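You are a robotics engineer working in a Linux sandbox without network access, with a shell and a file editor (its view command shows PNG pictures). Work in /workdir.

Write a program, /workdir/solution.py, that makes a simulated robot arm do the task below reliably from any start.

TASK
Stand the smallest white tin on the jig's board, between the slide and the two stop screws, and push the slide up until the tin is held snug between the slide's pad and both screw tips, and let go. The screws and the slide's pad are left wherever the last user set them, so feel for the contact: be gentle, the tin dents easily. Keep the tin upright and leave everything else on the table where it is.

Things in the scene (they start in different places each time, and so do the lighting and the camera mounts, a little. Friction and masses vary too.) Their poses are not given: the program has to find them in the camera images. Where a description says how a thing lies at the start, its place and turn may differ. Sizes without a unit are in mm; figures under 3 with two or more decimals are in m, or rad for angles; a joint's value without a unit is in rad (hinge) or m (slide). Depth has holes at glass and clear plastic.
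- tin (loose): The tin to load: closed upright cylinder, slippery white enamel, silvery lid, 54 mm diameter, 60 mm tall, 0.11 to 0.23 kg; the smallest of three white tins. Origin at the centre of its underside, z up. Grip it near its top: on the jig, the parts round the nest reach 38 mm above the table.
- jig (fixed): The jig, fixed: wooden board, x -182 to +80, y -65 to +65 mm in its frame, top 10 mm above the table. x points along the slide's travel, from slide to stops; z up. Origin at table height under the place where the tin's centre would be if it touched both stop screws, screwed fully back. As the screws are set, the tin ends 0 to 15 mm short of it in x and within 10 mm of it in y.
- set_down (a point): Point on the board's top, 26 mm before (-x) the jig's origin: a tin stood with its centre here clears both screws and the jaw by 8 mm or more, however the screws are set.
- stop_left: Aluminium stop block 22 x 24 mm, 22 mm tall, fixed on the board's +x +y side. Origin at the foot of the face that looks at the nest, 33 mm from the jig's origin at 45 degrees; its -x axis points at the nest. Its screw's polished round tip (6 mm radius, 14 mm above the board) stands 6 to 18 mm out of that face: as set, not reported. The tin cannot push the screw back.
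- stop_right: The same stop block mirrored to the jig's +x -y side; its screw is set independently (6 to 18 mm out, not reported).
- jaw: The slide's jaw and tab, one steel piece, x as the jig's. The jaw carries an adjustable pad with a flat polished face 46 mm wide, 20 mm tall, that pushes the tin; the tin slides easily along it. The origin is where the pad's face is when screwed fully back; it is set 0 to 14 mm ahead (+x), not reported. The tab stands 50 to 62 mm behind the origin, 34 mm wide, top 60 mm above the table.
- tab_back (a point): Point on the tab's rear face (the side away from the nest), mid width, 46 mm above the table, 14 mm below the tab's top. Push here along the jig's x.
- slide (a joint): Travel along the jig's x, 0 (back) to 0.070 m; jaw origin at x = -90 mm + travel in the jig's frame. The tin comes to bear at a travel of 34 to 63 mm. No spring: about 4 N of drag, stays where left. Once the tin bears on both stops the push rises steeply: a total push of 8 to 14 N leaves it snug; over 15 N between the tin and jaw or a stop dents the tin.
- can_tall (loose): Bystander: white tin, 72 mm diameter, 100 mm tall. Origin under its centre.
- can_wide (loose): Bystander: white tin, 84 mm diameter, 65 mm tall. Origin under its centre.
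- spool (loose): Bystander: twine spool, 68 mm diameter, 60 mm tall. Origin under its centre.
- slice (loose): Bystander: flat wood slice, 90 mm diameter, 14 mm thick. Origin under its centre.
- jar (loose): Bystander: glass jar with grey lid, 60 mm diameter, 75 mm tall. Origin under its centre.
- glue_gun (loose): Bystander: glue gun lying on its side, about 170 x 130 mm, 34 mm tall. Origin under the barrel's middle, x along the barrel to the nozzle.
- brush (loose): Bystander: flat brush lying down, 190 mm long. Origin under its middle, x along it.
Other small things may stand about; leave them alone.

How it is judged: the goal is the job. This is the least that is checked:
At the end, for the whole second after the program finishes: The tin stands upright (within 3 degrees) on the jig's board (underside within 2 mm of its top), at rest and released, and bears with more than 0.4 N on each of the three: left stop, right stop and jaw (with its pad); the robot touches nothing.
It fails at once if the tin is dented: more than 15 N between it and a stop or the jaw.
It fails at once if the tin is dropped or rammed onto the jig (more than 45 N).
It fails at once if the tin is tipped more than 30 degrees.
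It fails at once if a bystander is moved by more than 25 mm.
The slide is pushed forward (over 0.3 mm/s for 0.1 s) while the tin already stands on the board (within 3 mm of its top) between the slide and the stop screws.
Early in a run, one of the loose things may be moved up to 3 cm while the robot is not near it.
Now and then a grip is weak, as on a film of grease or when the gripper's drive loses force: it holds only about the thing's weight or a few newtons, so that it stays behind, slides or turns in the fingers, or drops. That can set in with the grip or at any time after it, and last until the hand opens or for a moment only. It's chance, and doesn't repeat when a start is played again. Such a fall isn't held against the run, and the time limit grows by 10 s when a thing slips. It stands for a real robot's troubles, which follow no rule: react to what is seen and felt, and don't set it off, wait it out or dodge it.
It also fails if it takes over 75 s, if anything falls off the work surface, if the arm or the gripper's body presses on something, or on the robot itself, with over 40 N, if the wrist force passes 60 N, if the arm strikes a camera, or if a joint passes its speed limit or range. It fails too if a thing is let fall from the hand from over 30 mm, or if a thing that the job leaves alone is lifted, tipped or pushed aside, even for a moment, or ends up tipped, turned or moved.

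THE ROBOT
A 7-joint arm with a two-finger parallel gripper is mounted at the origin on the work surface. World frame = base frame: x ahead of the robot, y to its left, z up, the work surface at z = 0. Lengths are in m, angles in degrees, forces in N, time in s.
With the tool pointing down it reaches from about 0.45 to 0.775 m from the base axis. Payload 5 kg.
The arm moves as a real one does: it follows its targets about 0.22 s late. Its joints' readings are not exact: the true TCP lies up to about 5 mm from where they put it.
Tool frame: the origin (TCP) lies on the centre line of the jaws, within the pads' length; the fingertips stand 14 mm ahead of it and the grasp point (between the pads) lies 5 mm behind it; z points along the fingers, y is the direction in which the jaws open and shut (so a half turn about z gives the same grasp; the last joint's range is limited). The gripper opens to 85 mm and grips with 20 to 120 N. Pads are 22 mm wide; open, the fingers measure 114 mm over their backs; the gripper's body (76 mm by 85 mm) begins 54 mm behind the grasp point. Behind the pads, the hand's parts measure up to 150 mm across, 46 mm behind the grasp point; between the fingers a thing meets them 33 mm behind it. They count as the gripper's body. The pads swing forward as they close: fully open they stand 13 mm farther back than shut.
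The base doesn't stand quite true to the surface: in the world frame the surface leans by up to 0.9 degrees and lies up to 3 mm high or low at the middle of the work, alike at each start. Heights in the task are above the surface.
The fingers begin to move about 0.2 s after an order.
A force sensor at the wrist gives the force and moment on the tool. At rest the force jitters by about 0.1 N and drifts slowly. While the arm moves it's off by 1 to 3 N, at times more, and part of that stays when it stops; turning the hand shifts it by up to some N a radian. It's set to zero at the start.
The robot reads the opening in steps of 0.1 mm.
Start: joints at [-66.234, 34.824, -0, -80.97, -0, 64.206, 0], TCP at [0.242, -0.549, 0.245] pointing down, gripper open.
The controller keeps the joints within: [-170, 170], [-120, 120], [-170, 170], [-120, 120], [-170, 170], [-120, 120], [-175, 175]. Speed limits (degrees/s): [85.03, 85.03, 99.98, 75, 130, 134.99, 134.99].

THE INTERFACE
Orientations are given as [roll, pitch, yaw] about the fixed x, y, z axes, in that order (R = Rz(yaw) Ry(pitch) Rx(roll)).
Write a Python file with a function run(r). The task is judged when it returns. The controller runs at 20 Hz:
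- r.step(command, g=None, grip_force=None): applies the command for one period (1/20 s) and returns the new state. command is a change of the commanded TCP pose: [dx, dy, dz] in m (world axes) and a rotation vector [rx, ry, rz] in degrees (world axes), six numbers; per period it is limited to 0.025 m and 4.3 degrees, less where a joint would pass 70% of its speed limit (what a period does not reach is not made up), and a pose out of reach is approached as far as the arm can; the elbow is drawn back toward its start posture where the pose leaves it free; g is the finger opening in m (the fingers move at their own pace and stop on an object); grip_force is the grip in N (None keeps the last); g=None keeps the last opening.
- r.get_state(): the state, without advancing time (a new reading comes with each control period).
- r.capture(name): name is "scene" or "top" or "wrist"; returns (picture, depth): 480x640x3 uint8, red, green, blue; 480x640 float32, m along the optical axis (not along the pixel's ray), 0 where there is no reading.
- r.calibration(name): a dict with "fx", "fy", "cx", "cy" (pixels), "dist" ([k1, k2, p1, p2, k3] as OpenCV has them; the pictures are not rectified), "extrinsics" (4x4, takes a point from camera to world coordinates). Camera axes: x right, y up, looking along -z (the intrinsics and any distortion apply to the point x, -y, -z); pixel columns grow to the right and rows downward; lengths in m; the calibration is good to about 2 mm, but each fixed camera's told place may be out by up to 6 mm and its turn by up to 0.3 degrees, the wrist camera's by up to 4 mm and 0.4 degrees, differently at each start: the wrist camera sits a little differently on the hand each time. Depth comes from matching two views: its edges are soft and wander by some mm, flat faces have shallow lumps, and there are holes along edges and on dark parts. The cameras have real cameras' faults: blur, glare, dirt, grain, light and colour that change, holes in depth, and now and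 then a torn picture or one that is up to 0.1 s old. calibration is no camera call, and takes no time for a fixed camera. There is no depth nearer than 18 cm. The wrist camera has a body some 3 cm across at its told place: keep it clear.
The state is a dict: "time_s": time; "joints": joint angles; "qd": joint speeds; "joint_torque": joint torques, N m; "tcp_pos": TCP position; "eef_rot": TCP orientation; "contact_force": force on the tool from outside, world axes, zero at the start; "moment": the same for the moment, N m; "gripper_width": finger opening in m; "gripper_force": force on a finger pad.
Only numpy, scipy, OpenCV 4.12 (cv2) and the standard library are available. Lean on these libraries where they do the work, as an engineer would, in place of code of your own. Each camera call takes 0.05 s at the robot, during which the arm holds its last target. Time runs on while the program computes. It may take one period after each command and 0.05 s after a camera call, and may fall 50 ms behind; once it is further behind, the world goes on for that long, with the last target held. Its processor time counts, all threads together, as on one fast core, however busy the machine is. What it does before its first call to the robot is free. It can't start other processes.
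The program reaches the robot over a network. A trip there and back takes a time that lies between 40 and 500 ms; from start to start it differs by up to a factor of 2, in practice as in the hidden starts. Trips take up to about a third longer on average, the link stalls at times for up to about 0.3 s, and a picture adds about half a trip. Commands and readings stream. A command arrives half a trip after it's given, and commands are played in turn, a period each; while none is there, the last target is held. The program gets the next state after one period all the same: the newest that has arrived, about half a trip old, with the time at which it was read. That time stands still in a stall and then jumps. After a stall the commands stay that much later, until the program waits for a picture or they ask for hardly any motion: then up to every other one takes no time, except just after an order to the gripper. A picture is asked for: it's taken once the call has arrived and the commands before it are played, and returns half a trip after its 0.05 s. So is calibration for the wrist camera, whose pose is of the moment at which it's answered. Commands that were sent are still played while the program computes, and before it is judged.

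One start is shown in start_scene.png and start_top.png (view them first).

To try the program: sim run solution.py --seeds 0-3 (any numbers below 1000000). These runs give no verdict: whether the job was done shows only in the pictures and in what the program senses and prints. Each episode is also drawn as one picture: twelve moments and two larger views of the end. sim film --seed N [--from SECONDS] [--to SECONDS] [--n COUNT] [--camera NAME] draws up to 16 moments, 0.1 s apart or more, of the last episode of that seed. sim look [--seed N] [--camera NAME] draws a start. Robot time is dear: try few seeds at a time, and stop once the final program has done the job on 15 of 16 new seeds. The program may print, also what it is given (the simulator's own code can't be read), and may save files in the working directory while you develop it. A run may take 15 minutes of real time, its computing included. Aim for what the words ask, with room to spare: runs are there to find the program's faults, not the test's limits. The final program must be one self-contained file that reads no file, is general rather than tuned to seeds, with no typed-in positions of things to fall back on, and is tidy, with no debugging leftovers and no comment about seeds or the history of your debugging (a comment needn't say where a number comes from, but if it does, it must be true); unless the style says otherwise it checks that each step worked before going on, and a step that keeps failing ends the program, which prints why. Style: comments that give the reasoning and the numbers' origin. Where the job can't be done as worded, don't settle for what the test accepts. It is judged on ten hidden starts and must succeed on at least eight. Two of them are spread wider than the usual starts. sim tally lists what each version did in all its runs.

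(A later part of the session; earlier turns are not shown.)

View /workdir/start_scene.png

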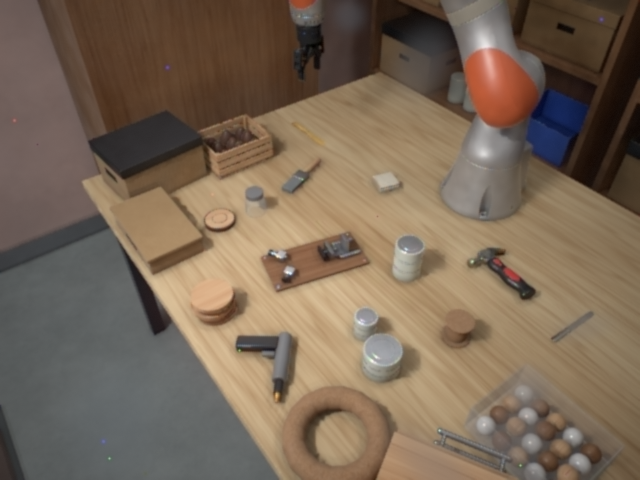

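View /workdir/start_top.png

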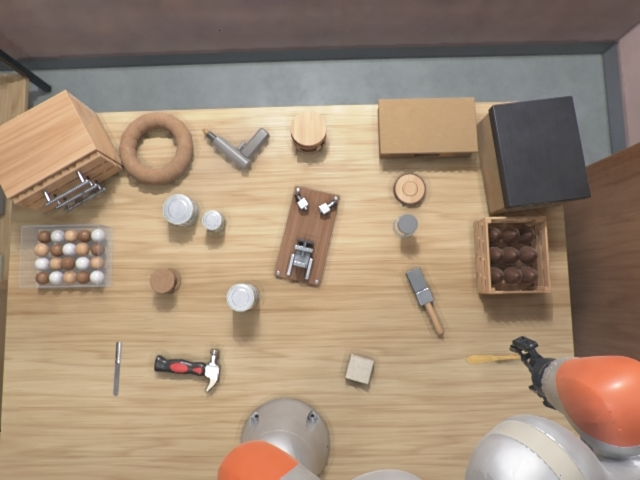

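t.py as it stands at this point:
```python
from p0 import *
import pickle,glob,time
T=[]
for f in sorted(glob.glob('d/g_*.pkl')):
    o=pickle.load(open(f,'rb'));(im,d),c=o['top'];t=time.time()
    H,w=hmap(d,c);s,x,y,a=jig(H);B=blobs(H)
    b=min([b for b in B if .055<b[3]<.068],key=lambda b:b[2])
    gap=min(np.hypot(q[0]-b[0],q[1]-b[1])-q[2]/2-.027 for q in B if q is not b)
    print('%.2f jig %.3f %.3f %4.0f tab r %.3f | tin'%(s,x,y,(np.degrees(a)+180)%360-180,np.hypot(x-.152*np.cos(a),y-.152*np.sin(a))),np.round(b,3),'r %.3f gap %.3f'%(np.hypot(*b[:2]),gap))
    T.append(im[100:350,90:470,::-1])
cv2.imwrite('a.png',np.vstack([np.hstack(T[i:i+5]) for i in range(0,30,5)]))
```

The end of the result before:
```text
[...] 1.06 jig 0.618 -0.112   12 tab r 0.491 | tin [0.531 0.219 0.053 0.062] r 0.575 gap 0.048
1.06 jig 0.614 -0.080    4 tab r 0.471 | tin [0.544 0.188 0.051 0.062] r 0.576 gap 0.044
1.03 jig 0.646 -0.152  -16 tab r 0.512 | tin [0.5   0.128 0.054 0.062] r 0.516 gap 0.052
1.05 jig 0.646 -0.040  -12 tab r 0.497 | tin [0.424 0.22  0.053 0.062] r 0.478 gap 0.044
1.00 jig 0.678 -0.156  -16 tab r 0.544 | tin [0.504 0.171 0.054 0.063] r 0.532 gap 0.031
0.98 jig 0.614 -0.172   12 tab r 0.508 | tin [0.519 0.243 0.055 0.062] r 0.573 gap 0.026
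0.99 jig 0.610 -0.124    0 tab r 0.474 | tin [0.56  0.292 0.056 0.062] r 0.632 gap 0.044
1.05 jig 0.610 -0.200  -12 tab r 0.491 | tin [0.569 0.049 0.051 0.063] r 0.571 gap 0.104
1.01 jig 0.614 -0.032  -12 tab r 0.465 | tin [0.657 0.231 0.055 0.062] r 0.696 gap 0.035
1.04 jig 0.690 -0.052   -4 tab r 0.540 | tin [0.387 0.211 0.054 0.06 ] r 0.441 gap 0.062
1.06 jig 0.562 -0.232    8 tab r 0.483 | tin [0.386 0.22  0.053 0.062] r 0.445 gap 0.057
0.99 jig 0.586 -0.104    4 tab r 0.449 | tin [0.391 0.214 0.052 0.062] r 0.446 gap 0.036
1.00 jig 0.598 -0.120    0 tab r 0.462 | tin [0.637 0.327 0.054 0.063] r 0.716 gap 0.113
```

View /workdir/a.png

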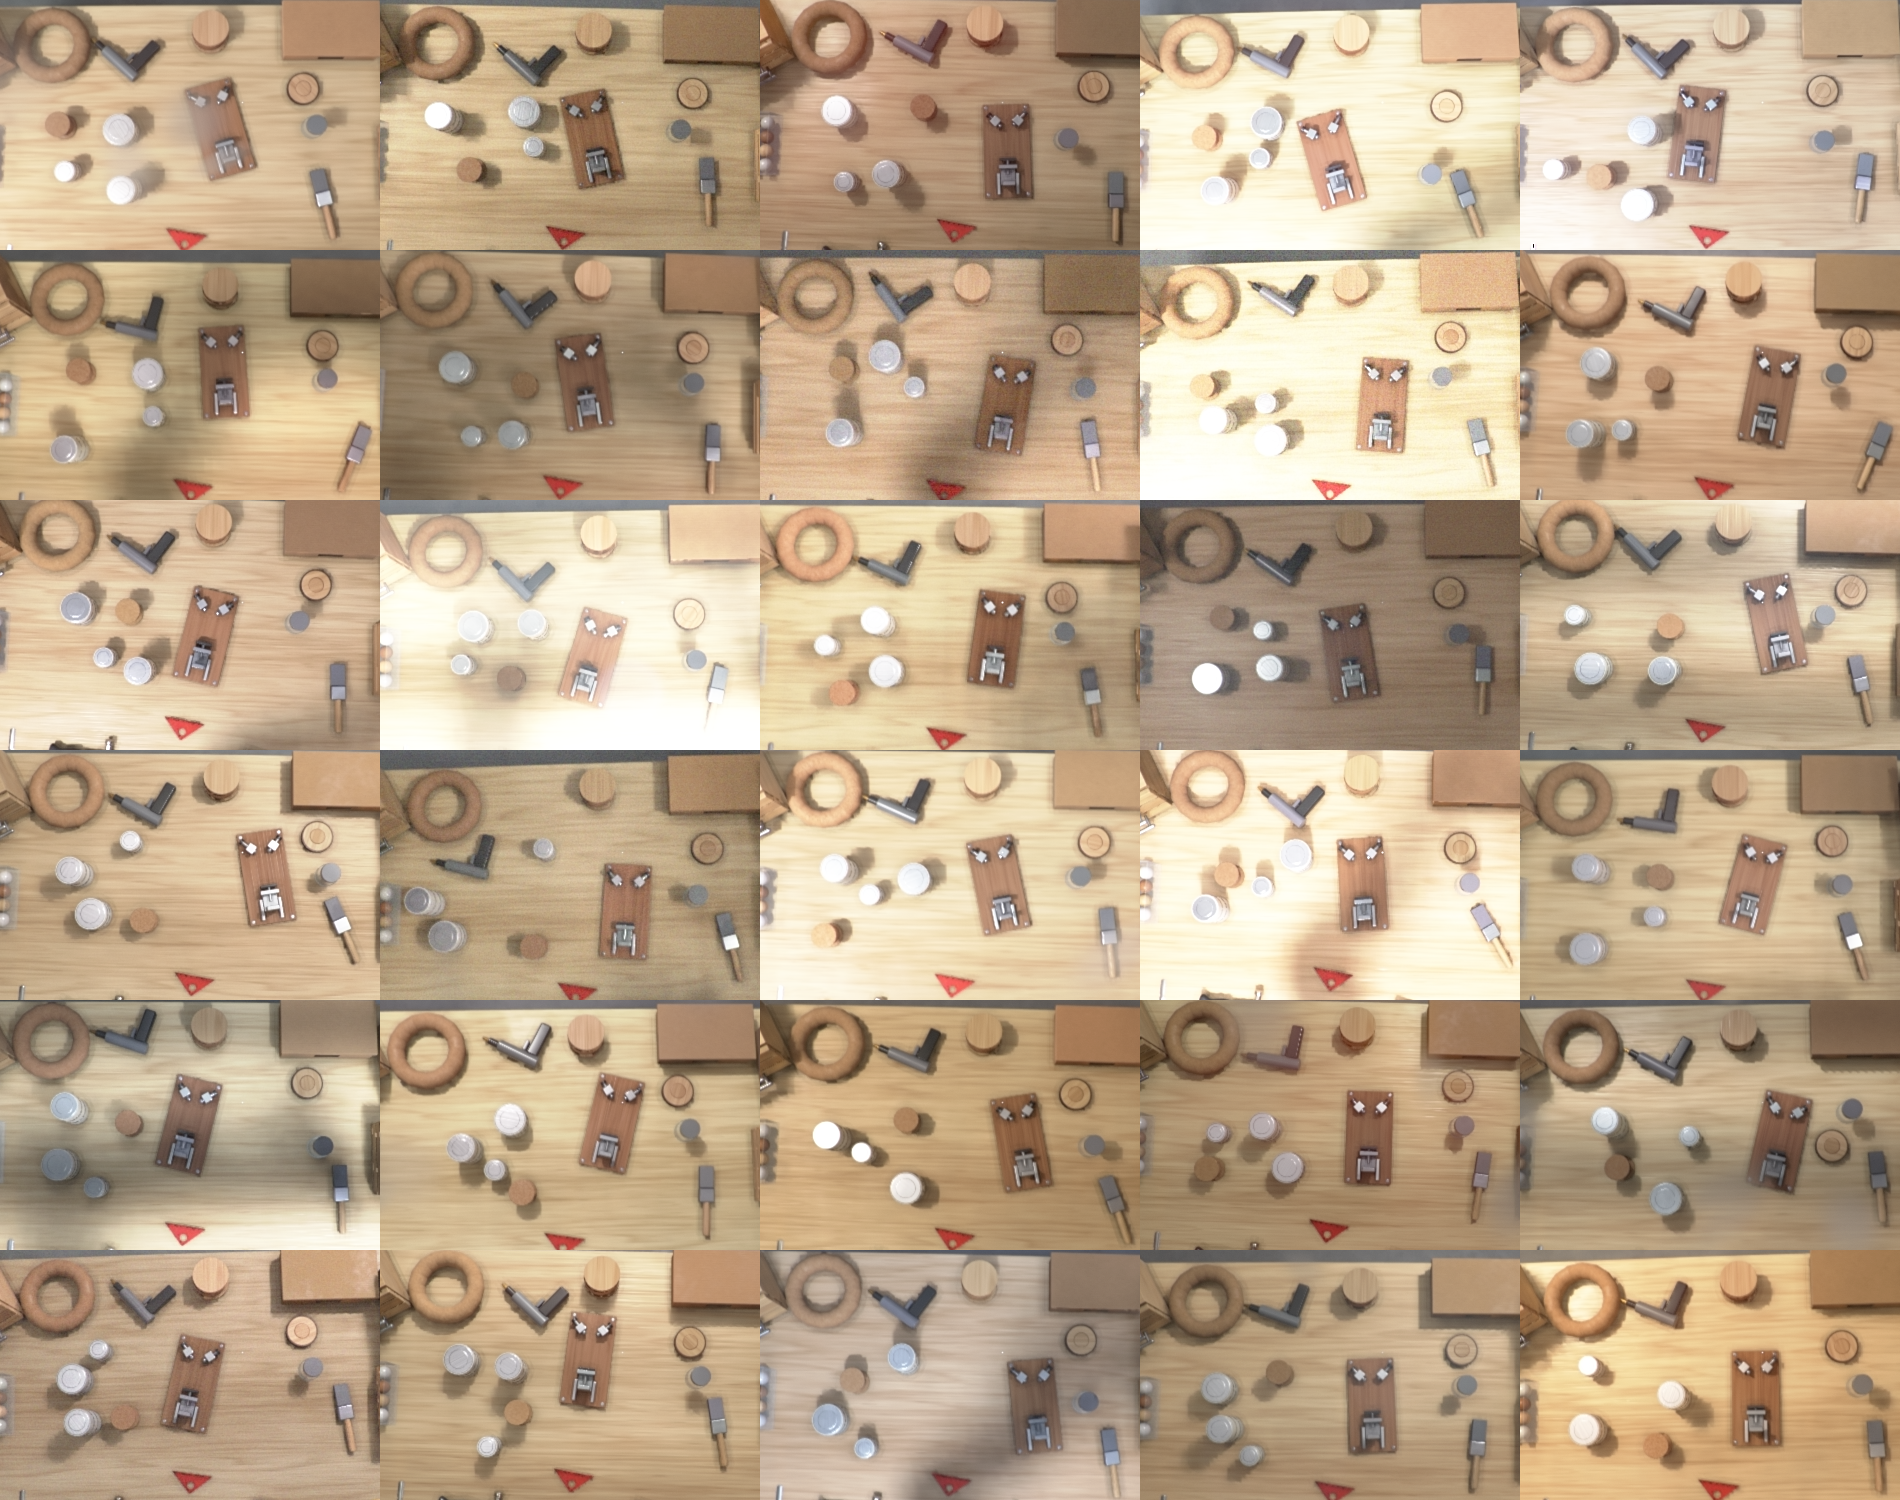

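```bash
cd /workdir; cat > solution.py <<'E'
"""Load the smallest white tin into the jig and push the slide up until the tin is snug.

The top camera finds the jig and the tin roughly; the wrist camera measures them from close by.
The tin is carried low, set down by feel, and the slide is pushed with the shut fingers.  Vision
only tells where the push must slow down: the wrist force tells when it is done.

Lengths are in m, forces in N, angles in rad.  A "height" is above the table, a "z" is a world
coordinate.  Sizes of the tin, the jig and the hand are those of the task description.
"""
import cv2
import numpy as np
from scipy import ndimage, optimize, special
from scipy.spatial.transform import Rotation

PERIOD = 0.05

TIN_RADIUS, TIN_HEIGHT = 0.027, 0.060
BOARD_TOP, BOARD_MID_X, BOARD_HALF = 0.010, -0.051, (0.131, 0.065)
SET_DOWN = (-0.026, 0.0)
STOP_FACE, STOP_HALF, STOP_TOP = 0.033, (0.011, 0.012), 0.032
TIP_RADIUS, TIP_HEIGHT = 0.006, 0.024
TAB_TOP, TAB_THICKNESS = 0.060, 0.012
PAD_HALF_WIDTH = 0.011      # a finger pad is 22 mm wide

GRIP_DEPTH = 0.016          # TCP below the lid: fingertips 26 mm down, 44 mm high on the jig
GRIP_FORCE = 40.0           # holds the 2.3 N tin with room to spare even at a friction of 0.1
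OPENING = 0.078             # 12 mm each side of the tin, twice the wrist camera's worst error
TRAVEL_HEIGHT = 0.17        # the empty hand clears the tallest tin (100 mm) by over 50 mm
PUSH_HEIGHT = 0.055         # TCP when pushing: the fingertips reach 5 mm below tab_back
SNUG_FORCE = 10.5           # a little below the middle of 8..14 N, as the push can only overshoot

CELL = 0.004                # height map: a little coarser than the top camera's pixels (2.8 mm)
MAP_X, MAP_Y = np.meshgrid(np.arange(0.25, 0.90, CELL), np.arange(-0.50, 0.60, CELL))
MAP_XY = np.stack([MAP_X, MAP_Y], axis=-1)


class StepFailed(Exception):
    """A step went wrong in a way that trying again does not cure."""


class TinLost(Exception):
    """The tin is not where it should be: look for it and pick it up again."""


def heading(yaw):
    return np.array([np.cos(yaw), np.sin(yaw)])


def turned(xy, yaw):
    """Plane points, turned about the origin."""
    c, s = np.cos(yaw), np.sin(yaw)
    return np.asarray(xy) @ np.array([[c, s], [-s, c]])


def box_distance(xy, half):
    """Signed distance of plane points from a centred rectangle, negative inside."""
    q = np.abs(xy) - half
    return np.linalg.norm(np.maximum(q, 0), axis=-1) + np.minimum(q.max(axis=-1), 0)


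def smoothstep(u):
    return u * u * (3 - 2 * u)


# ---------------------------------------------------------------------------------- the arm

class Arm:
    """Keeps the commanded pose (x, y, z, yaw, lean).  At lean 0 the tool points straight down;
    a positive lean moves the wrist toward the tool's x axis."""

    def __init__(self, robot):
        self.robot = robot
        self.state = robot.get_state()
        self.pose = np.r_[self.state["tcp_pos"], np.radians(self.state["eef_rot"][2]), 0.0]
        self.home = self.pose.copy()
        self.opening = None

    @staticmethod
    def rotation(pose):
        return Rotation.from_euler("xyz", [np.pi, pose[4], pose[3]])

    def measured_rotation(self):
        return Rotation.from_euler("xyz", self.state["eef_rot"], degrees=True)

    def tool_frame(self):
        frame = np.eye(4)
        frame[:3, :3], frame[:3, 3] = self.measured_rotation().as_matrix(), self.state["tcp_pos"]
        return frame

    def step(self, pose=None):
        pose = self.pose if pose is None else np.array(pose, float)
        turn = (self.rotation(pose) * self.rotation(self.pose).inv()).as_rotvec(degrees=True)
        self.state = self.robot.step(np.r_[pose[:3] - self.pose[:3], turn],
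                                     g=self.opening, grip_force=GRIP_FORCE)
        self.pose = pose
        LOG.append((self.pose.copy(), self.state))  #DBG

    def follow(self, poses, speed=0.35, watch=None):
        """Run through the poses with a soft start and stop.  The top speed and 75 deg/s of turn
        stay under the controller's limits, beyond which it would drop part of a command."""
        poses = np.vstack([self.pose, poses])
        legs = np.diff(poses, axis=0)
        seconds = np.maximum(np.linalg.norm(legs[:, :3], axis=1) / speed,
                             np.abs(legs[:, 3:]).max(axis=1) / np.radians(75))
        knots = np.r_[0, np.cumsum(seconds + 1e-9)]
        count = int(max(1.5 * knots[-1], 0.3) / PERIOD) + 1     # smoothstep peaks at 1.5 x its mean
        for t in knots[-1] * smoothstep(np.arange(1, count + 1) / count):
            self.step([np.interp(t, knots, column) for column in poses.T])
            if watch:
                watch()

    def settle(self, tolerance=0.0005, watch=None):
        """Wait until the arm is at the commanded pose.  If it comes to rest elsewhere, part of a
        command was dropped, so the rest is sent once more."""
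        for _ in range(2):
            for _ in range(40):     # 2 s: beyond the lag, the longest trip and a stall together
                self.step()
                if watch:
                    watch()
                offset = np.linalg.norm(self.state["tcp_pos"] - self.pose[:3])
                twist = (self.measured_rotation() * self.rotation(self.pose).inv()).magnitude()
                if offset < tolerance and twist < 0.003:
                    return
            target = self.pose
            _, lean, yaw = self.measured_rotation().as_euler("xyz")
            self.pose = np.r_[self.state["tcp_pos"], yaw, lean]
            print('RESYNC', target, self.pose)  #DBG
            self.follow([target], speed=0.1)
        raise StepFailed("the arm does not reach its target")

    def move(self, poses, speed=0.35, watch=None):
        self.follow(poses, speed, watch)
        self.settle(watch=watch)

    def at_z(self, z):
        return np.r_[self.pose[:2], z, self.pose[3:]]

    def mean_force(self, periods=5):
        """The wrist force at rest.  Each contact is felt against such a fresh zero, since the
        sensor keeps 1 to 3 N of error from a move."""
        readings = []
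        for _ in range(periods):
            self.step()
            readings.append(self.state["contact_force"])
        return np.mean(readings, axis=0)

    def fingers(self, opening):
        """Order an opening and wait until the fingers have moved and stand still again."""
        self.opening = opening
        first, history = self.state["gripper_width"], []
        for _ in range(50):
            self.step()
            width, now = self.state["gripper_width"], self.state["time_s"]
            history.append((now, width))
            earlier = [w for t, w in history if t <= now - 0.15]    # by the clock: the link stalls
            if abs(width - opening) < 0.001 or (
                    earlier and abs(width - earlier[-1]) < 0.0003 and abs(width - first) > 0.003):
                break
        return width

    def feel(self, direction, distance, speed, limit, zero, lead, watch=None):
        """Advance until the force against the motion reaches the limit; returns whether it did.

        Force readings come late, so the command never runs more than `lead` ahead of the position
        that was read with the newest force.  That bounds the overshoot however slow the link is.
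        """
        start, sent = self.pose.copy(), 0.0
        for _ in range(int(4 * max(distance, 0) / speed / PERIOD) + 40):
            if (zero - self.state["contact_force"]) @ direction >= limit:
                return True
            done = (self.state["tcp_pos"] - start[:3]) @ direction
            if done > distance - 0.0003:
                break
            sent = max(sent, min(sent + speed * PERIOD, done + lead, distance))
            self.step(start + np.r_[sent * direction, 0, 0])
            if watch:
                watch()
        return False


# ------------------------------------------------------------------------------ the cameras

class View:
    """One picture as world points with their heights above the table seen in that picture."""

    def __init__(self, picture, depth, rays, camera_frame):
        # The median closes single-pixel holes and removes speckle; every other pixel is plenty.
        depth = cv2.medianBlur(depth, 3)
        valid = depth > 0
        self.eye = camera_frame[:3, 3]
        points = (rays[valid] * depth[valid, None]) @ camera_frame[:3, :3].T + self.eye
        on_map = ((points[:, 0] > MAP_X.min()) & (points[:, 0] < MAP_X.max())
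                  & (points[:, 1] > MAP_Y.min()) & (points[:, 1] < MAP_Y.max()))
        self.points, self.colours = points[on_map], picture[valid][on_map]
        self.plane = self.fit_table(self.points[::23])
        self.heights = self.points[:, 2] - self.table_z(self.points[:, :2])

    @staticmethod
    def fit_table(points):
        """The table's plane z = a x + b y + c, by consensus among nearly level planes (RANSAC).
        Points below a plane count against it, so that the jig's board cannot win."""
        points = points[np.abs(points[:, 2]) < 0.03]
        if len(points) < 200:
            raise StepFailed("the camera sees no table")
        rows, z = np.c_[points[:, :2], np.ones(len(points))], points[:, 2]
        triples = np.random.default_rng(0).integers(len(points), size=(200, 3))
        planes = (np.linalg.pinv(rows[triples]) @ z[triples, None])[..., 0]
        above = z[::4] - planes @ rows[::4].T
        votes = (np.abs(above) < 0.002).sum(axis=1) - 3 * (above < -0.005).sum(axis=1)
        votes[np.hypot(planes[:, 0], planes[:, 1]) > 0.035] = -len(points) * 3      # over 2 degrees
        plane = planes[np.argmax(votes)]
        for _ in range(3):
            near = np.abs(z - rows @ plane) < 0.003
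            plane = np.linalg.lstsq(rows[near], z[near], rcond=None)[0]
        return plane

    def table_z(self, xy):
        return np.asarray(xy) @ self.plane[:2] + self.plane[2]

    def height_map(self):
        """The greatest height in each map cell, NaN where nothing was seen."""
        column, row = np.rint((self.points[:, :2] - MAP_XY[0, 0]) / CELL).astype(int).T
        grid = np.full(MAP_X.shape, -np.inf)
        np.maximum.at(grid, (row, column), self.heights)
        return np.where(np.isfinite(grid), grid, np.nan).astype(np.float32)

    def section(self, height):
        """Where each pixel's ray crosses the given height.  An outline at that height is found
        from which rays end there and which pass by; holes in the depth just have no vote."""
        eye_height = self.eye[2] - self.table_z(self.eye[:2])
        share = (eye_height - height) / (eye_height - self.heights)
        return self.eye[:2] + (self.points[:, :2] - self.eye[:2]) * share[:, None]


class Cameras:
    def __init__(self, arm):
        self.arm = arm
        top, wrist = arm.robot.calibration("top"), arm.robot.calibration("wrist")
        self.rays = {"top": self.pixel_rays(top), "wrist": self.pixel_rays(wrist)}
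        self.top_frame = top["extrinsics"]
        # The mount is rigid, so one calibration call, at rest, serves for all wrist pictures.
        self.mount = np.linalg.inv(arm.tool_frame()) @ wrist["extrinsics"]

    @staticmethod
    def pixel_rays(c):
        matrix = np.array([[c["fx"], 0, c["cx"]], [0, c["fy"], c["cy"]], [0, 0, 1]])
        pixels = np.dstack(np.meshgrid(np.arange(640.0), np.arange(480.0))).reshape(-1, 1, 2)
        x, y = cv2.undistortPoints(pixels, matrix, np.asarray(c["dist"])).reshape(-1, 2).T
        return np.c_[x, -y, -np.ones_like(x)].reshape(480, 640, 3)

    def look(self, name):
        picture, depth = self.arm.robot.capture(name)
        self.arm.step()
        frame = self.top_frame if name == "top" else self.arm.tool_frame() @ self.mount
        SHOTS.append((name, picture, depth, frame, self.arm.state['time_s']))  #DBG
        return View(picture, depth, self.rays[name], frame)


def outline_misfit(distance, solid):
    """Per ray: how far a shape (signed distances, edge blurred by 0.7 mm) is from what was seen."""
    return special.expit(-distance / 0.0007) - solid


# ---------------------------------------------------------------------------------- the tin

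def tin_candidates(view, base=0.0):
    """Places that look like the tin's lid, best first, for a tin standing `base` high.

    A disc just inside the lid should lie at the lid's height, and a ring just outside should not.
    The ring rules out the spool (68 mm) and the wide tin (84 mm), which are about as tall.
    """
    grid = view.height_map()
    lid = (np.abs(grid - base - TIN_HEIGHT) < 0.009).astype(np.float32)
    radius = np.hypot(*np.mgrid[-10:11, -10:11]) * CELL
    disc, ring = radius < 0.023, (radius > 0.030) & (radius < 0.036)
    score = cv2.filter2D(lid, -1, disc / disc.sum() - 1.5 * ring / ring.sum())
    peaks = (score == ndimage.maximum_filter(score, size=13)) & (score > 0.35)
    ranked = []
    for xy, value in zip(MAP_XY[peaks], score[peaks]):
        on_lid = np.linalg.norm(view.points[:, :2] - xy, axis=1) < 0.02
        colour = np.median(view.colours[on_lid], axis=0)
        ranked.append((value - np.ptp(colour) / max(colour.max(), 1), xy))  # a lid has no colour
    places = []
    for _, xy in sorted(ranked, key=lambda item: -item[0]):
        if all(np.linalg.norm(xy - other) > TIN_RADIUS for other in places):
            places.append(xy)
    return places


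def measure_tin(view, guess, base=0.0):
    """The centre of the upright tin near the guess in a wrist view, or None if that isn't it."""
    xy = view.section(base + TIN_HEIGHT)
    near = np.linalg.norm(xy - guess, axis=1) < 0.040
    xy, rise = xy[near], view.heights[near] - base - TIN_HEIGHT
    solid = rise > -0.005
    if solid.sum() < 500:
        return None
    fit = optimize.least_squares(
        lambda p: outline_misfit(np.linalg.norm(xy[::3] - p[:2], axis=1) - p[2], solid[::3]),
        [*guess, TIN_RADIUS], x_scale=0.001, ftol=1e-4)
    centre, radius = fit.x[:2], fit.x[2]
    lid = np.linalg.norm(xy - centre, axis=1) < 0.021
    if lid.sum() < 500:
        return None
    *slope, level = np.linalg.lstsq(np.c_[xy[lid] - centre, np.ones(lid.sum())], rise[lid],
                                    rcond=None)[0]
    print('  tin', np.round(fit.x*1e3,1), 'level %.1f slope %.3f'%(level*1e3, np.hypot(*slope)))  #DBG
    # The nearest look-alikes, spool and jar, are 7 mm more in radius and 15 mm taller.
    if abs(radius - TIN_RADIUS) > 0.0035 or abs(level) > 0.005 or np.hypot(*slope) > 0.1:
        return None
    return centre


# ---------------------------------------------------------------------------------- the jig

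def stop_coordinates(xy, side):
    """Jig-frame points in the frame of the left (side 1) or right (side -1) stop."""
    return turned(xy, -side * np.pi / 4) - [STOP_FACE, 0]


def stop_distance(xy):
    """Signed distance of jig-frame points from the nearer stop block."""
    mirrored = np.stack([xy[..., 0], np.abs(xy[..., 1])], axis=-1)
    return box_distance(stop_coordinates(mirrored, 1) - [STOP_HALF[0], 0], STOP_HALF)


def jig_templates():
    """For each 5 degrees of yaw, two kernels: the board against the table round it, and the
    stops and the slide against the bare board, which tells the jig's ends apart."""
    offsets = np.dstack(np.meshgrid(np.arange(-55, 56), np.arange(-55, 56))) * CELL
    templates = []
    for yaw in np.radians(np.arange(-180, 180, 5)):
        xy = turned(offsets, -yaw)
        distance = box_distance(xy - [BOARD_MID_X, 0], BOARD_HALF)
        board, border = distance < 0, (distance > 0) & (distance < 0.02)
        parts = (stop_distance(xy) < 0.002) | (box_distance(xy - [-0.12, 0], (0.035, 0.02)) < 0)
        bare = board & ~parts
        templates.append((yaw, np.float32(board / board.sum() - border / border.sum()),
                          np.float32(parts / parts.sum() - bare / bare.sum())))
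    return templates


def find_jig(grid, templates):
    """The jig's origin and yaw in a height map, to a few mm and degrees, or None."""
    raised = np.nan_to_num(np.clip(grid / BOARD_TOP, 0, 1) - 0.5)
    tall = np.nan_to_num(np.clip((grid - 0.012) / 0.015, 0, 1))
    best, found = 0.6, None     # a jig scores about 1
    for yaw, board, parts in templates:
        score = (cv2.filter2D(raised, -1, board, borderType=cv2.BORDER_CONSTANT)
                 + 0.5 * cv2.filter2D(tall, -1, parts, borderType=cv2.BORDER_CONSTANT))
        _, value, _, (column, row) = cv2.minMaxLoc(score)
        if value > best:
            best, found = value, (MAP_XY[row, column], yaw)
    return found


class Jig:
    """The empty jig as measured in a wrist view: its pose, and how slide and screws are set."""

    def __init__(self, view, origin, yaw):
        self.table_z = view.table_z
        self.origin, self.yaw = np.array(origin), yaw
        self.fit_pose(view)
        self.tab_back, self.pad_face = self.measure_slide(view)
        self.tips = [self.measure_tip(view, side) for side in (1, -1)]
        # The seated tin's centre is one tin radius plus one tip radius from both tips' centres.
        middle, across = np.mean(self.tips, axis=0), self.tips[0] - self.tips[1]
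        span = np.linalg.norm(across)
        depth = np.sqrt((TIN_RADIUS + TIP_RADIUS) ** 2 - span ** 2 / 4)
        self.seat = middle + turned(across / span, np.pi / 2) * depth
        self.stroke = self.seat[0] - TIN_RADIUS - self.pad_face
        print('  jig', np.round(self.origin*1e3,1), '%.2f'%np.degrees(self.yaw), 'tab %.1f pad %.1f stroke %.1f'%(self.tab_back*1e3,self.pad_face*1e3,self.stroke*1e3), 'seat', np.round(self.seat*1e3,1))  #DBG

    def local(self, xy):
        return turned(xy - self.origin, -self.yaw)

    def world(self, xy):
        return self.origin + turned(xy, self.yaw)

    def pose(self, xy, height, lean=0.0):
        """A hand pose over a jig-frame point, with the tool's x along the jig's."""
        xy = self.world(xy)
        return np.r_[xy, self.table_z(xy) + height, self.yaw, lean]

    def fit_pose(self, view):
        """Fit the outlines of the board and of the two stop blocks together."""
        shapes = [
            (lambda xy: box_distance(xy - [BOARD_MID_X, 0], BOARD_HALF), view.section(BOARD_TOP),
             view.heights > BOARD_TOP / 2, view.heights < BOARD_TOP + 0.005),
            (stop_distance, view.section(STOP_TOP),
             view.heights > STOP_TOP - 0.003, view.heights < STOP_TOP + 0.005)]
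        for band, stride in ((0.015, 7), (0.004, 3)):    # first catch the outline, then refine it
            edges = []
            for distance, xy, solid, usable in shapes:
                xy, solid = xy[usable][::stride], solid[usable][::stride]
                near = np.abs(distance(self.local(xy))) < band
                edges.append((distance, xy[near], solid[near]))

            def misfit(p):
                return np.concatenate([outline_misfit(distance(turned(xy - p[:2], -p[2])), solid)
                                       for distance, xy, solid in edges])

            fit = optimize.least_squares(misfit, [*self.origin, self.yaw],
                                         x_scale=[0.001, 0.001, 0.01], ftol=1e-4)
            self.origin, self.yaw = fit.x[:2], fit.x[2]
        print('  misfit %.3f n %d'%(np.mean(np.abs(fit.fun) > 0.5), len(fit.fun)))  #DBG
        if len(fit.fun) < 500 or np.mean(np.abs(fit.fun) > 0.5) > 0.2:
            raise StepFailed("the jig's outline does not fit the wrist picture")

    def measure_slide(self, view):
        """x of the tab's rear face and of the pad's face.  The camera looks from the stops' side."""
        x, y = self.local(view.points[:, :2]).T
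        h = view.heights
        tab_front = x[(np.abs(y) < 0.013) & (x > -0.17) & (x < -0.07) & (h > 0.042) & (h < 0.055)]
        pad = x[(np.abs(y) < 0.020) & (x > -0.11) & (x < -0.03) & (h > 0.016) & (h < 0.030)]
        if len(tab_front) < 20 or len(pad) < 20:
            raise StepFailed("the slide is not seen")
        return np.median(tab_front) - TAB_THICKNESS, np.percentile(pad, 90)

    def measure_tip(self, view, side):
        """The centre of a screw's round tip: it ends where rays begin to reach the board."""
        along, aside = stop_coordinates(self.local(view.section(TIP_HEIGHT)), side).T
        free = (np.abs(aside) < 0.002) & (along > -0.026) & (along < 0) & (view.heights < 0.017)
        if free.sum() < 10:
            raise StepFailed("a stop screw is not seen")
        out = np.clip(-np.percentile(along[free], 98), 0.006, 0.018)
        print('  out %.1f'%(-1e3*np.percentile(along[free], 98)))  #DBG
        return (STOP_FACE - out + TIP_RADIUS) * heading(side * np.pi / 4)


# --------------------------------------------------------------------------------- planning

def grasp_yaw(grid, centre, preferred):
    """The yaw at which the open hand keeps clearest of the tin's neighbours, and that clearance.
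    More than 20 mm is of no use, and among equals the yaw nearest the preferred one wins."""
    offsets = MAP_XY - centre
    near = np.linalg.norm(offsets, axis=-1) < 0.13
    offsets, heights = offsets[near], grid[near]
    # Half sizes of the fingers, the knuckles and the body, and the heights they come down to,
    # less a margin.
    parts = [((0.014, 0.054), 0.025), ((0.020, 0.072), 0.072), ((0.043, 0.043), 0.090)]
    options = []
    for turn in np.radians(np.arange(-90, 91, 10)):
        xy = turned(offsets, -(preferred + turn))
        gap = min(box_distance(xy[heights > low], half).min(initial=0.02) for half, low in parts)
        options.append((gap - 0.002 * abs(turn), preferred + turn, gap))
    return max(options)[1:]


def carry_route(grid, start, goal):
    """Plane points from start to goal and the height of the tin's underside at each.

    A tin that slips out stays upright if it falls a short way onto something flat, so the route
    (straight, or by one corner) goes round things at a small height sooner than over them.
    """
    def highest_within(radius):
        size = 2 * int(radius / CELL) + 1
        return cv2.dilate(grid, cv2.getStructuringElement(cv2.MORPH_ELLIPSE, (size, size)))

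    # The tin passes 25 mm above things, in case it slides down in the fingers.  The fingertips
    # are 34 mm above its underside, the knuckles 80 mm, the camera 155 mm; they keep 12 mm.
    needed = np.maximum.reduce([highest_within(TIN_RADIUS + 0.014) + 0.025,
                                highest_within(0.060) - 0.022, highest_within(0.088) - 0.068,
                                highest_within(0.115) - 0.143, np.full_like(grid, 0.030)])
    best = (np.inf,)
    for corner in (start + goal) / 2 + np.mgrid[-0.2:0.21:0.025, -0.2:0.21:0.025].reshape(2, -1).T:
        xy = np.vstack([np.linspace(start, corner, 60, endpoint=False), np.linspace(corner, goal, 60)])
        reach = np.linalg.norm(xy, axis=1)
        if reach.min() < min(0.45, reach[0], reach[-1]) or reach.max() > max(0.75, reach[0], reach[-1]):
            continue
        along = np.r_[0, np.cumsum(np.linalg.norm(np.diff(xy, axis=0), axis=1))]
        heights = ndimage.map_coordinates(needed, ((xy - MAP_XY[0, 0]) / CELL).T[::-1], order=0,
                                          mode="nearest")
        cost = along[-1] + 5 * heights.max() + 30 * np.diff(along) @ (heights[1:] - 0.030)
        if cost < best[0]:
            best = (cost, xy, along, heights)
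    if len(best) == 1:
        raise StepFailed("no route from the tin to the jig is within reach")
    _, xy, along, heights = best
    # Climb and sink on ramps of 45 degrees, begun early enough to be up in time.
    return xy, (heights - np.abs(along[:, None] - along)).max(axis=1)


# ---------------------------------------------------------------------------------- the job

class Job:
    def __init__(self, robot):
        self.templates = jig_templates()    # before the first call to the robot, when time is free
        self.arm = Arm(robot)
        self.cameras = Cameras(self.arm)
        self.obstacles = np.zeros(MAP_X.shape, np.float32)
        self.jig = None

    def look(self, name):
        """Take a view and bring the obstacle map up to date: things may have been moved."""
        view = self.cameras.look(name)
        grid = view.height_map()
        self.obstacles = np.where(np.isnan(grid), self.obstacles, grid)
        return view

    def forget(self, centre):
        """Take the tin, with the blurred edge of its depth image, out of the obstacle map."""
        self.obstacles[np.linalg.norm(MAP_XY - centre, axis=-1) < TIN_RADIUS + 0.009] = 0

    def travel(self, pose):
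        """Move the empty hand to a high pose, rising straight up first if it is low."""
        rise = [self.arm.at_z(TRAVEL_HEIGHT - 0.03)] if self.arm.pose[2] < TRAVEL_HEIGHT - 0.03 else []
        self.arm.move(rise + [pose])

    def hover_over_jig(self, origin, yaw):
        """From here the wrist camera sees the stops and, above the open fingers, the tab."""
        self.arm.opening = OPENING
        self.travel(np.r_[origin - 0.075 * heading(yaw), 0.185, yaw, 0])

    def survey(self):
        """Find and measure the jig; returns the places where the tin may be."""
        for _ in range(3):
            view = self.look("top")
            rough, places = find_jig(self.obstacles, self.templates), tin_candidates(view)
            if rough and places:
                break
        else:
            raise StepFailed("the top camera does not find the jig and the tin")
        self.hover_over_jig(*rough)
        # A torn picture or a hole in the depth spoils one measurement, so two must agree.
        readings, trouble = [], "the measurements of the jig do not agree"
        for _ in range(5):
            try:
                jig = Jig(self.look("wrist"), *rough)
            except StepFailed as error:
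                trouble = str(error)
                continue
            for other in readings:
                if (np.linalg.norm(jig.origin - other.origin) < 0.0015
                        and abs(jig.stroke - other.stroke) < 0.0015
                        and abs(jig.tab_back - other.tab_back) < 0.0015):
                    self.jig = min(jig, other, key=lambda j: j.stroke)      # expect contact early
                    return places
            readings.append(jig)
            rough = jig.origin, jig.yaw
        raise StepFailed(trouble)

    def spot_tin(self, guess):
        """The upright tin nearest the guess in the wrist camera's view, on the table or on the
        board, as (centre, z of its underside); None if two pictures show none."""
        for _ in range(2):
            view = self.look("wrist")
            for centre in sorted(tin_candidates(view) + tin_candidates(view, BOARD_TOP),
                                 key=lambda xy: np.linalg.norm(xy - guess)):
                on_board = box_distance(self.jig.local(centre) - [BOARD_MID_X, 0], BOARD_HALF) < 0
                base = BOARD_TOP if on_board else 0.0
                centre = measure_tin(view, centre, base)
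                if centre is not None:
                    return centre, view.table_z(centre) + base
        return None

    def approach_tin(self, guess):
        """Hover over the tin at the yaw for gripping it, so that the camera's error is the same
        in the hand's frame as it was over the jig.  Returns the grasp pose, or None."""
        self.arm.opening = OPENING
        self.forget(guess)
        yaw, _ = grasp_yaw(self.obstacles, guess, self.jig.yaw)
        for _ in range(3):
            self.travel(np.r_[guess, TRAVEL_HEIGHT, yaw, 0])
            found = self.spot_tin(guess)
            if found is None:
                return None
            centre, floor = found
            self.forget(centre)
            better, gap = grasp_yaw(self.obstacles, centre, self.jig.yaw)
            print('  yaw %.0f -> %.0f gap %.1f'%(np.degrees(yaw),np.degrees(better),gap*1e3), 'shift', np.round((centre-guess)*1e3,1))  #DBG
            if np.linalg.norm(centre - guess) < 0.04 and abs(better - yaw) < np.radians(35):
                if gap < 0.002:
                    raise StepFailed("there is no room for the fingers beside the tin")
                return np.r_[centre, floor + TIN_HEIGHT - GRIP_DEPTH, better, 0]
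            guess, yaw = centre, better
        return None

    def find_tin(self, places):
        """Try the given places, then a fresh top view with the arm out of its way."""
        for again in (False, True):
            if again:
                self.travel(self.arm.home)
                view = self.look("top")
                places = tin_candidates(view) + tin_candidates(view, BOARD_TOP)
            for guess in [xy for xy in places if 0.40 < np.linalg.norm(xy) < 0.79][:2]:
                grasp = self.approach_tin(guess)
                if grasp is not None:
                    return grasp
        raise StepFailed("no upright tin of the right size is to be found")

    def check_hold(self):
        if abs(self.arm.state["gripper_width"] - 2 * TIN_RADIUS) > 0.006:
            raise TinLost("the tin is not between the fingers")

    def pick(self, grasp):
        arm = self.arm
        arm.move([np.r_[grasp[:2], grasp[2] + 0.075, grasp[3:]]])
        zero = arm.state["contact_force"]

        def check_clear():
            # 10 N is well above the sensor's error in motion.
            if np.linalg.norm(arm.state["contact_force"] - zero) > 10:
                raise TinLost("the hand met something on its way down")

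        arm.move([grasp], speed=0.12, watch=check_clear)
        self.empty_force = arm.mean_force()
        arm.fingers(0.0)
        self.check_hold()

    def carry(self, grasp):
        """Lift the tin and bring it over the set-down point."""
        arm, jig = self.arm, self.jig
        xy, heights = carry_route(self.obstacles, grasp[:2], jig.world(SET_DOWN))
        z = jig.table_z(xy) + heights + TIN_HEIGHT - GRIP_DEPTH
        print('  route', np.round(xy[[0,60,-1]],3).tolist(), np.round(heights[::10]*1e3), heights[-1])  #DBG
        arm.move([arm.at_z(z[0])], speed=0.1, watch=self.check_hold)
        weight = self.empty_force[2] - arm.mean_force()[2]
        print('  weight %.2f'%weight, arm.state['gripper_width'], arm.state['gripper_force'], arm.state['time_s'])  #DBG
        self.check_hold()
        yaws = np.linspace(grasp[3], jig.yaw, len(xy))
        arm.move(np.c_[xy, z, yaws, np.zeros(len(xy))], speed=0.2, watch=self.check_hold)

    def set_down(self):
        """Lower the tin until the board takes its weight, and let go."""
        arm, down = self.arm, np.array([0, 0, -1.0])
        touch = self.jig.pose(SET_DOWN, BOARD_TOP + TIN_HEIGHT - GRIP_DEPTH)[2]
        zero = arm.mean_force()
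        landed = (arm.feel(down, arm.pose[2] - touch - 0.004, 0.015, 4.0, zero, 0.005, self.check_hold)
                  or arm.feel(down, 0.012, 0.004, 4.0, zero, 0.0015, self.check_hold))
        print('  landed', landed, '%.1f'%((arm.state['tcp_pos'][2]-touch)*1e3), arm.state['time_s'])  #DBG
        arm.fingers(OPENING)

    def check_tin_on_jig(self):
        """The tin's centre in the jig's frame, seen from where the jig was measured."""
        self.hover_over_jig(self.jig.origin, self.jig.yaw)
        found = self.spot_tin(self.jig.world(SET_DOWN))
        print('  on jig', found and np.round(self.jig.local(found[0])*1e3,1), self.arm.state['time_s'])  #DBG
        return None if found is None else self.jig.local(found[0])

    def load(self, places):
        """Stand the tin on the board between pad and screws, starting over if it slips."""
        for _ in range(4):
            grasp = self.find_tin(places)
            try:
                self.pick(grasp)
                self.carry(grasp)
                self.set_down()
                centre = self.check_tin_on_jig()
                # Within these bounds the 46 mm pad meets the tin squarely and steers it home.
                if centre is None or abs(centre[1]) > 0.012 or not (
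                        self.jig.pad_face + TIN_RADIUS - 0.002 < centre[0] < self.jig.seat[0]):
                    raise TinLost("the tin does not stand in the nest")
                return
            except TinLost as error:
                print(f"Trying again: {error}.")
                places = [self.arm.state["tcp_pos"][:2]]
                self.arm.fingers(OPENING)
        raise StepFailed("the tin was lost four times")

    def push(self):
        arm, jig = self.arm, self.jig
        behind = (jig.tab_back - PAD_HALF_WIDTH - 0.010, 0.0)
        # Upright, the elbow's limit keeps the wrist 0.41 m from the base axis.  Nearer than 0.425 m
        # the hand leans outward; the wrist is 0.285 m from the TCP.
        lean = np.arcsin(max(0.425 - np.linalg.norm(jig.world(behind)), 0) / 0.27)
        start = jig.pose(behind, PUSH_HEIGHT, lean)
        forward = jig.pose((0, 0), PUSH_HEIGHT)[:3] - start[:3]
        forward /= np.linalg.norm(forward)
        arm.opening = 0.0
        arm.move([jig.pose(behind, 0.10, lean)], speed=0.2)
        arm.fingers(0.0)
        arm.move([start], speed=0.1)
        zero = arm.mean_force()
        print('  push start', arm.state['time_s'], np.degrees(lean))  #DBG
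        MARK.update(start=start, forward=forward, zero=zero, i=len(LOG), stroke=jig.stroke)  #DBG
        if not arm.feel(forward, 0.020, 0.008, 2.0, zero, 0.003):
            raise StepFailed("the fingers do not meet the tab")
        met = (arm.state["tcp_pos"] - start[:3]) @ forward
        sent = (arm.pose[:3] - start[:3]) @ forward
        print('  met %.1f'%(met*1e3))  #DBG
        arm.feel(forward, met + jig.stroke - 0.005 - sent, 0.010, 8.0, zero, 0.004)
        ok = arm.feel(forward, 0.014, 0.001, SNUG_FORCE - 1.5, zero, 0.0005)
        print('  snug', ok, '%.1f'%(((arm.state["tcp_pos"] - start[:3]) @ forward - met - jig.stroke)*1e3), (zero-arm.mean_force(10))@forward, (zero-arm.mean_force(10))@forward)  #DBG
        arm.follow([arm.pose - np.r_[0.008 * forward, 0, 0]], speed=0.02)
        self.check_tin_on_jig()


LOG, SHOTS, MARK = [], [], {}  #DBG
def run(r):
    try:
        job = Job(r)
        job.load(job.survey())
        job.push()
    except StepFailed as error:
        print(f"Stopped: {error}.")
    import pickle, time; name='d/r_%d.pkl'%(time.time_ns()//1000000%10**9); print(name); pickle.dump((LOG,SHOTS,MARK),open(name,'wb'))  #DBG
E
cat > t.py <<'E'
from solution import *
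import pickle,glob,time
T=jig_templates()
def V(o):
    (im,d),c=o[:2];return View(im,d,Cameras.pixel_rays(c),c['extrinsics'])
for f in sorted(glob.glob('d/p_*.pkl')):
    o=pickle.load(open(f,'rb'));v=V(o['top']);t=time.time();r=find_jig(v.height_map(),T);print(r,time.time()-t,tin_candidates(v))
    for n in('j0','j1','j2'):
        v=V(o[n]);t=time.time()
        try:Jig(v,*r)
        except StepFailed as e:print(e)
        print(time.time()-t,v.plane)
    for n in('t0','t1'):
        v=V(o[n]);t=time.time();c=tin_candidates(v);print(c,[measure_tin(v,x) for x in c],time.time()-t)
for f in sorted(glob.glob('d/g_*.pkl')):
    v=V(pickle.load(open(f,'rb'))['top']);r=find_jig(v.height_map(),T);print(r[0],round(np.degrees(r[1])),np.round(tin_candidates(v),3).tolist())
E
OMP_NUM_THREADS=1 python3 t.py
```

```text
(array([ 0.674, -0.088]), np.float64(0.08726646259971647)) 0.520150899887085 [array([0.494, 0.096]), array([0.534, 0.556]), array([0.618, 0.304])]
  misfit 0.088 n 3428
  out 12.4
  out 9.5
  jig [682.1 -90.6] 4.65 tab -147.0 pad -73.7 stroke 40.2 seat [-6.5 -2.5]
0.09815835952758789 [ 0.0049528   0.01042333 -0.00238946]
  misfit 0.053 n 4462
  out 10.7
  out 10.0
  jig [681.8 -90.7] 4.47 tab -146.9 pad -73.7 stroke 40.9 seat [-5.8 -0.5]
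0.12035942077636719 [ 0.00474937  0.01079063 -0.00272715]
  misfit 0.046 n 4281
the slide is not seen
0.10720586776733398 [ 0.00462005  0.01081579 -0.00246065]
  tin [517.5  86.7  26.7] level 0.7 slope 0.005
[array([0.518, 0.084]), array([0.59, 0.12])] [array([0.51753954, 0.08673812]), None] 0.09207797050476074
  tin [514.9  86.6  26.8] level 0.7 slope 0.001
[array([0.518, 0.088])] [array([0.51490713, 0.0865732 ])] 0.04293227195739746
(array([ 0.65 , -0.092]), np.float64(0.2617993877991494)) 0.5329053401947021 [array([0.486, 0.3  ]), array([0.618, 0.32 ]), array([0.502, 0.584])]
  misfit 0.082 n 3490
  out 7.6
  out 16.2
  jig [646.8 -93.6] 15.77 tab -148.9 pad -84.9 stroke 50.7 seat [-7.2  7.2]
0.12775135040283203 [0.0040914  0.01376939 0.00261706]
  misfit 0.047 n 4723
  out 7.4
  out 15.9
  jig [645.9 -94. ] 15.64 tab -148.1 pad -83.9 stroke 50.0 seat [-6.9  7.1]
0.14342093467712402 [0.00417336 0.01416212 0.00221163]
  misfit 0.038 n 4621
the slide is not seen
0.11947989463806152 [0.00409229 0.0141336  0.00241767]
  tin [483.5 284.4  27.1] level 0.8 slope 0.004
  tin [593.3 159.3  46.6] level 5.8 slope 0.011
  tin [605.7 323.7  34.9] level 0.3 slope 0.017
[array([0.482, 0.284]), array([0.57, 0.16]), array([0.582, 0.324])] [array([0.48354284, 0.28437691]), None, None] 0.15535473823547363
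  tin [484.7 282.7  26.8] level 0.8 slope 0.008
[array([0.486, 0.28 ])] [array([0.48471129, 0.28269001])] 0.0515139102935791
(array([ 0.574, -0.148]), np.float64(0.08726646259971647)) 0.6595699787139893 [array([0.426, 0.284]), array([0.506, 0.596]), array([0.546, 0.56 ]), array([0.634, 0.08 ])]
  misfit 0.080 n 3629
  out 15.0
  out 10.5
  jig [ 572.5 -148.6] 2.68 tab -145.6 pad -72.2 stroke 36.6 seat [-8.6 -3.9]
0.1366114616394043 [0.00474153 0.01062402 0.00314463]
  misfit 0.047 n 4877
  out 15.4
  out 10.3
  jig [ 572.1 -148.6] 2.61 tab -145.2 pad -72.0 stroke 36.3 seat [-8.7 -4.4]
0.14584755897521973 [0.00490253 0.01116924 0.00258222]
  misfit 0.036 n 4574
the slide is not seen
0.11886382102966309 [0.00467081 0.01123431 0.00286512]
  tin [447.6 280.4  26.8] level 0.7 slope 0.004
[array([0.446, 0.28 ])] [array([0.44764821, 0.28039318])] 0.05625343322753906
  tin [444.8 279.9  26.8] level 0.7 slope 0.002
  tin [613.5 314.5  42.5] level 6.4 slope 0.044
[array([0.446, 0.28 ]), array([0.59 , 0.304])] [array([0.44480081, 0.2799297 ]), None] 0.10035419464111328
[ 0.65  -0.092] 15 [[0.486, 0.3], [0.618, 0.32], [0.502, 0.584]]
[ 0.626 -0.068] 15 [[0.546, 0.072], [0.478, 0.248], [0.538, 0.56]]
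[ 0.574 -0.148] 5 [[0.426, 0.284], [0.506, 0.596], [0.546, 0.56], [0.634, 0.08]]
[0.566 0.008] 15 [[0.518, 0.176], [0.634, 0.172], [0.574, 0.332]]
[0.63  0.008] -10 [[0.482, 0.392], [0.37, 0.164], [0.458, 0.276], [0.414, 0.18], [0.506, 0.596], [0.542, 0.556]]
[ 0.674 -0.088] 5 [[0.494, 0.096], [0.534, 0.556], [0.618, 0.304]]
[ 0.638 -0.056] 10 [[0.434, 0.224], [0.55, 0.56], [0.498, 0.584], [0.562, 0.1]]
[ 0.582 -0.184] -10 [[0.57, 0.068], [0.622, 0.264]]
[ 0.586 -0.16 ] -5 [[0.546, 0.156], [0.462, 0.156], [0.438, 0.124], [0.598, 0.34]]
[ 0.602 -0.168] -10 [[0.442, 0.228], [0.594, 0.132], [0.538, 0.56], [0.498, 0.588], [0.806, -0.304]]
[ 0.606 -0.076] -10 [[0.482, 0.204], [0.618, 0.148], [0.546, 0.564]]
[ 0.57  -0.076] -15 [[0.494, 0.296], [0.454, 0.164]]
[ 0.622 -0.156] -10 [[0.542, 0.312], [0.47, 0.128], [0.418, 0.264], [0.506, 0.596]]
[ 0.582 -0.052] 10 [[0.59, 0.168], [0.626, 0.284]]
[ 0.646 -0.184] 15 [[0.598, 0.348], [0.57, 0.076]]
[ 0.642 -0.196] 10 [[0.682, 0.168], [0.466, 0.128], [0.498, 0.592]]
[ 0.57 -0.16] -5 [[0.686, 0.068], [0.422, 0.096], [0.494, 0.592]]
[ 0.618 -0.108] 15 [[0.53, 0.216], [0.418, 0.336], [0.534, 0.572]]
[ 0.614 -0.08 ] 5 [[0.542, 0.188], [0.658, 0.108], [0.574, 0.284]]
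[ 0.646 -0.152] -15 [[0.502, 0.128], [0.61, 0.12], [0.81, -0.292]]
[ 0.646 -0.04 ] -15 [[0.426, 0.22], [0.598, 0.132], [0.506, 0.324], [0.506, 0.596]]
[ 0.678 -0.156] -15 [[0.502, 0.172], [0.55, 0.572], [0.438, 0.1]]
[ 0.614 -0.172] 10 [[0.518, 0.244], [0.61, 0.128]]
[ 0.61  -0.124] 0 [[0.562, 0.292], [0.506, 0.596], [0.462, 0.316]]
[ 0.61  -0.204] -15 [[0.57, 0.048], [0.482, 0.24], [0.534, 0.552]]
[ 0.614 -0.036] -15 [[0.658, 0.228], [0.47, 0.168], [0.498, 0.596]]
[ 0.69  -0.056] -5 [[0.39, 0.212], [0.482, 0.136], [0.506, 0.592]]
[ 0.566 -0.236] 5 [[0.386, 0.224], [0.574, 0.272], [0.542, 0.568]]
[ 0.586 -0.104] 5 [[0.39, 0.216], [0.55, 0.308], [0.61, 0.14]]
[ 0.598 -0.12 ] 0 [[0.638, 0.328], [0.466, 0.36], [0.454, 0.316], [0.422, 0.148]]
```

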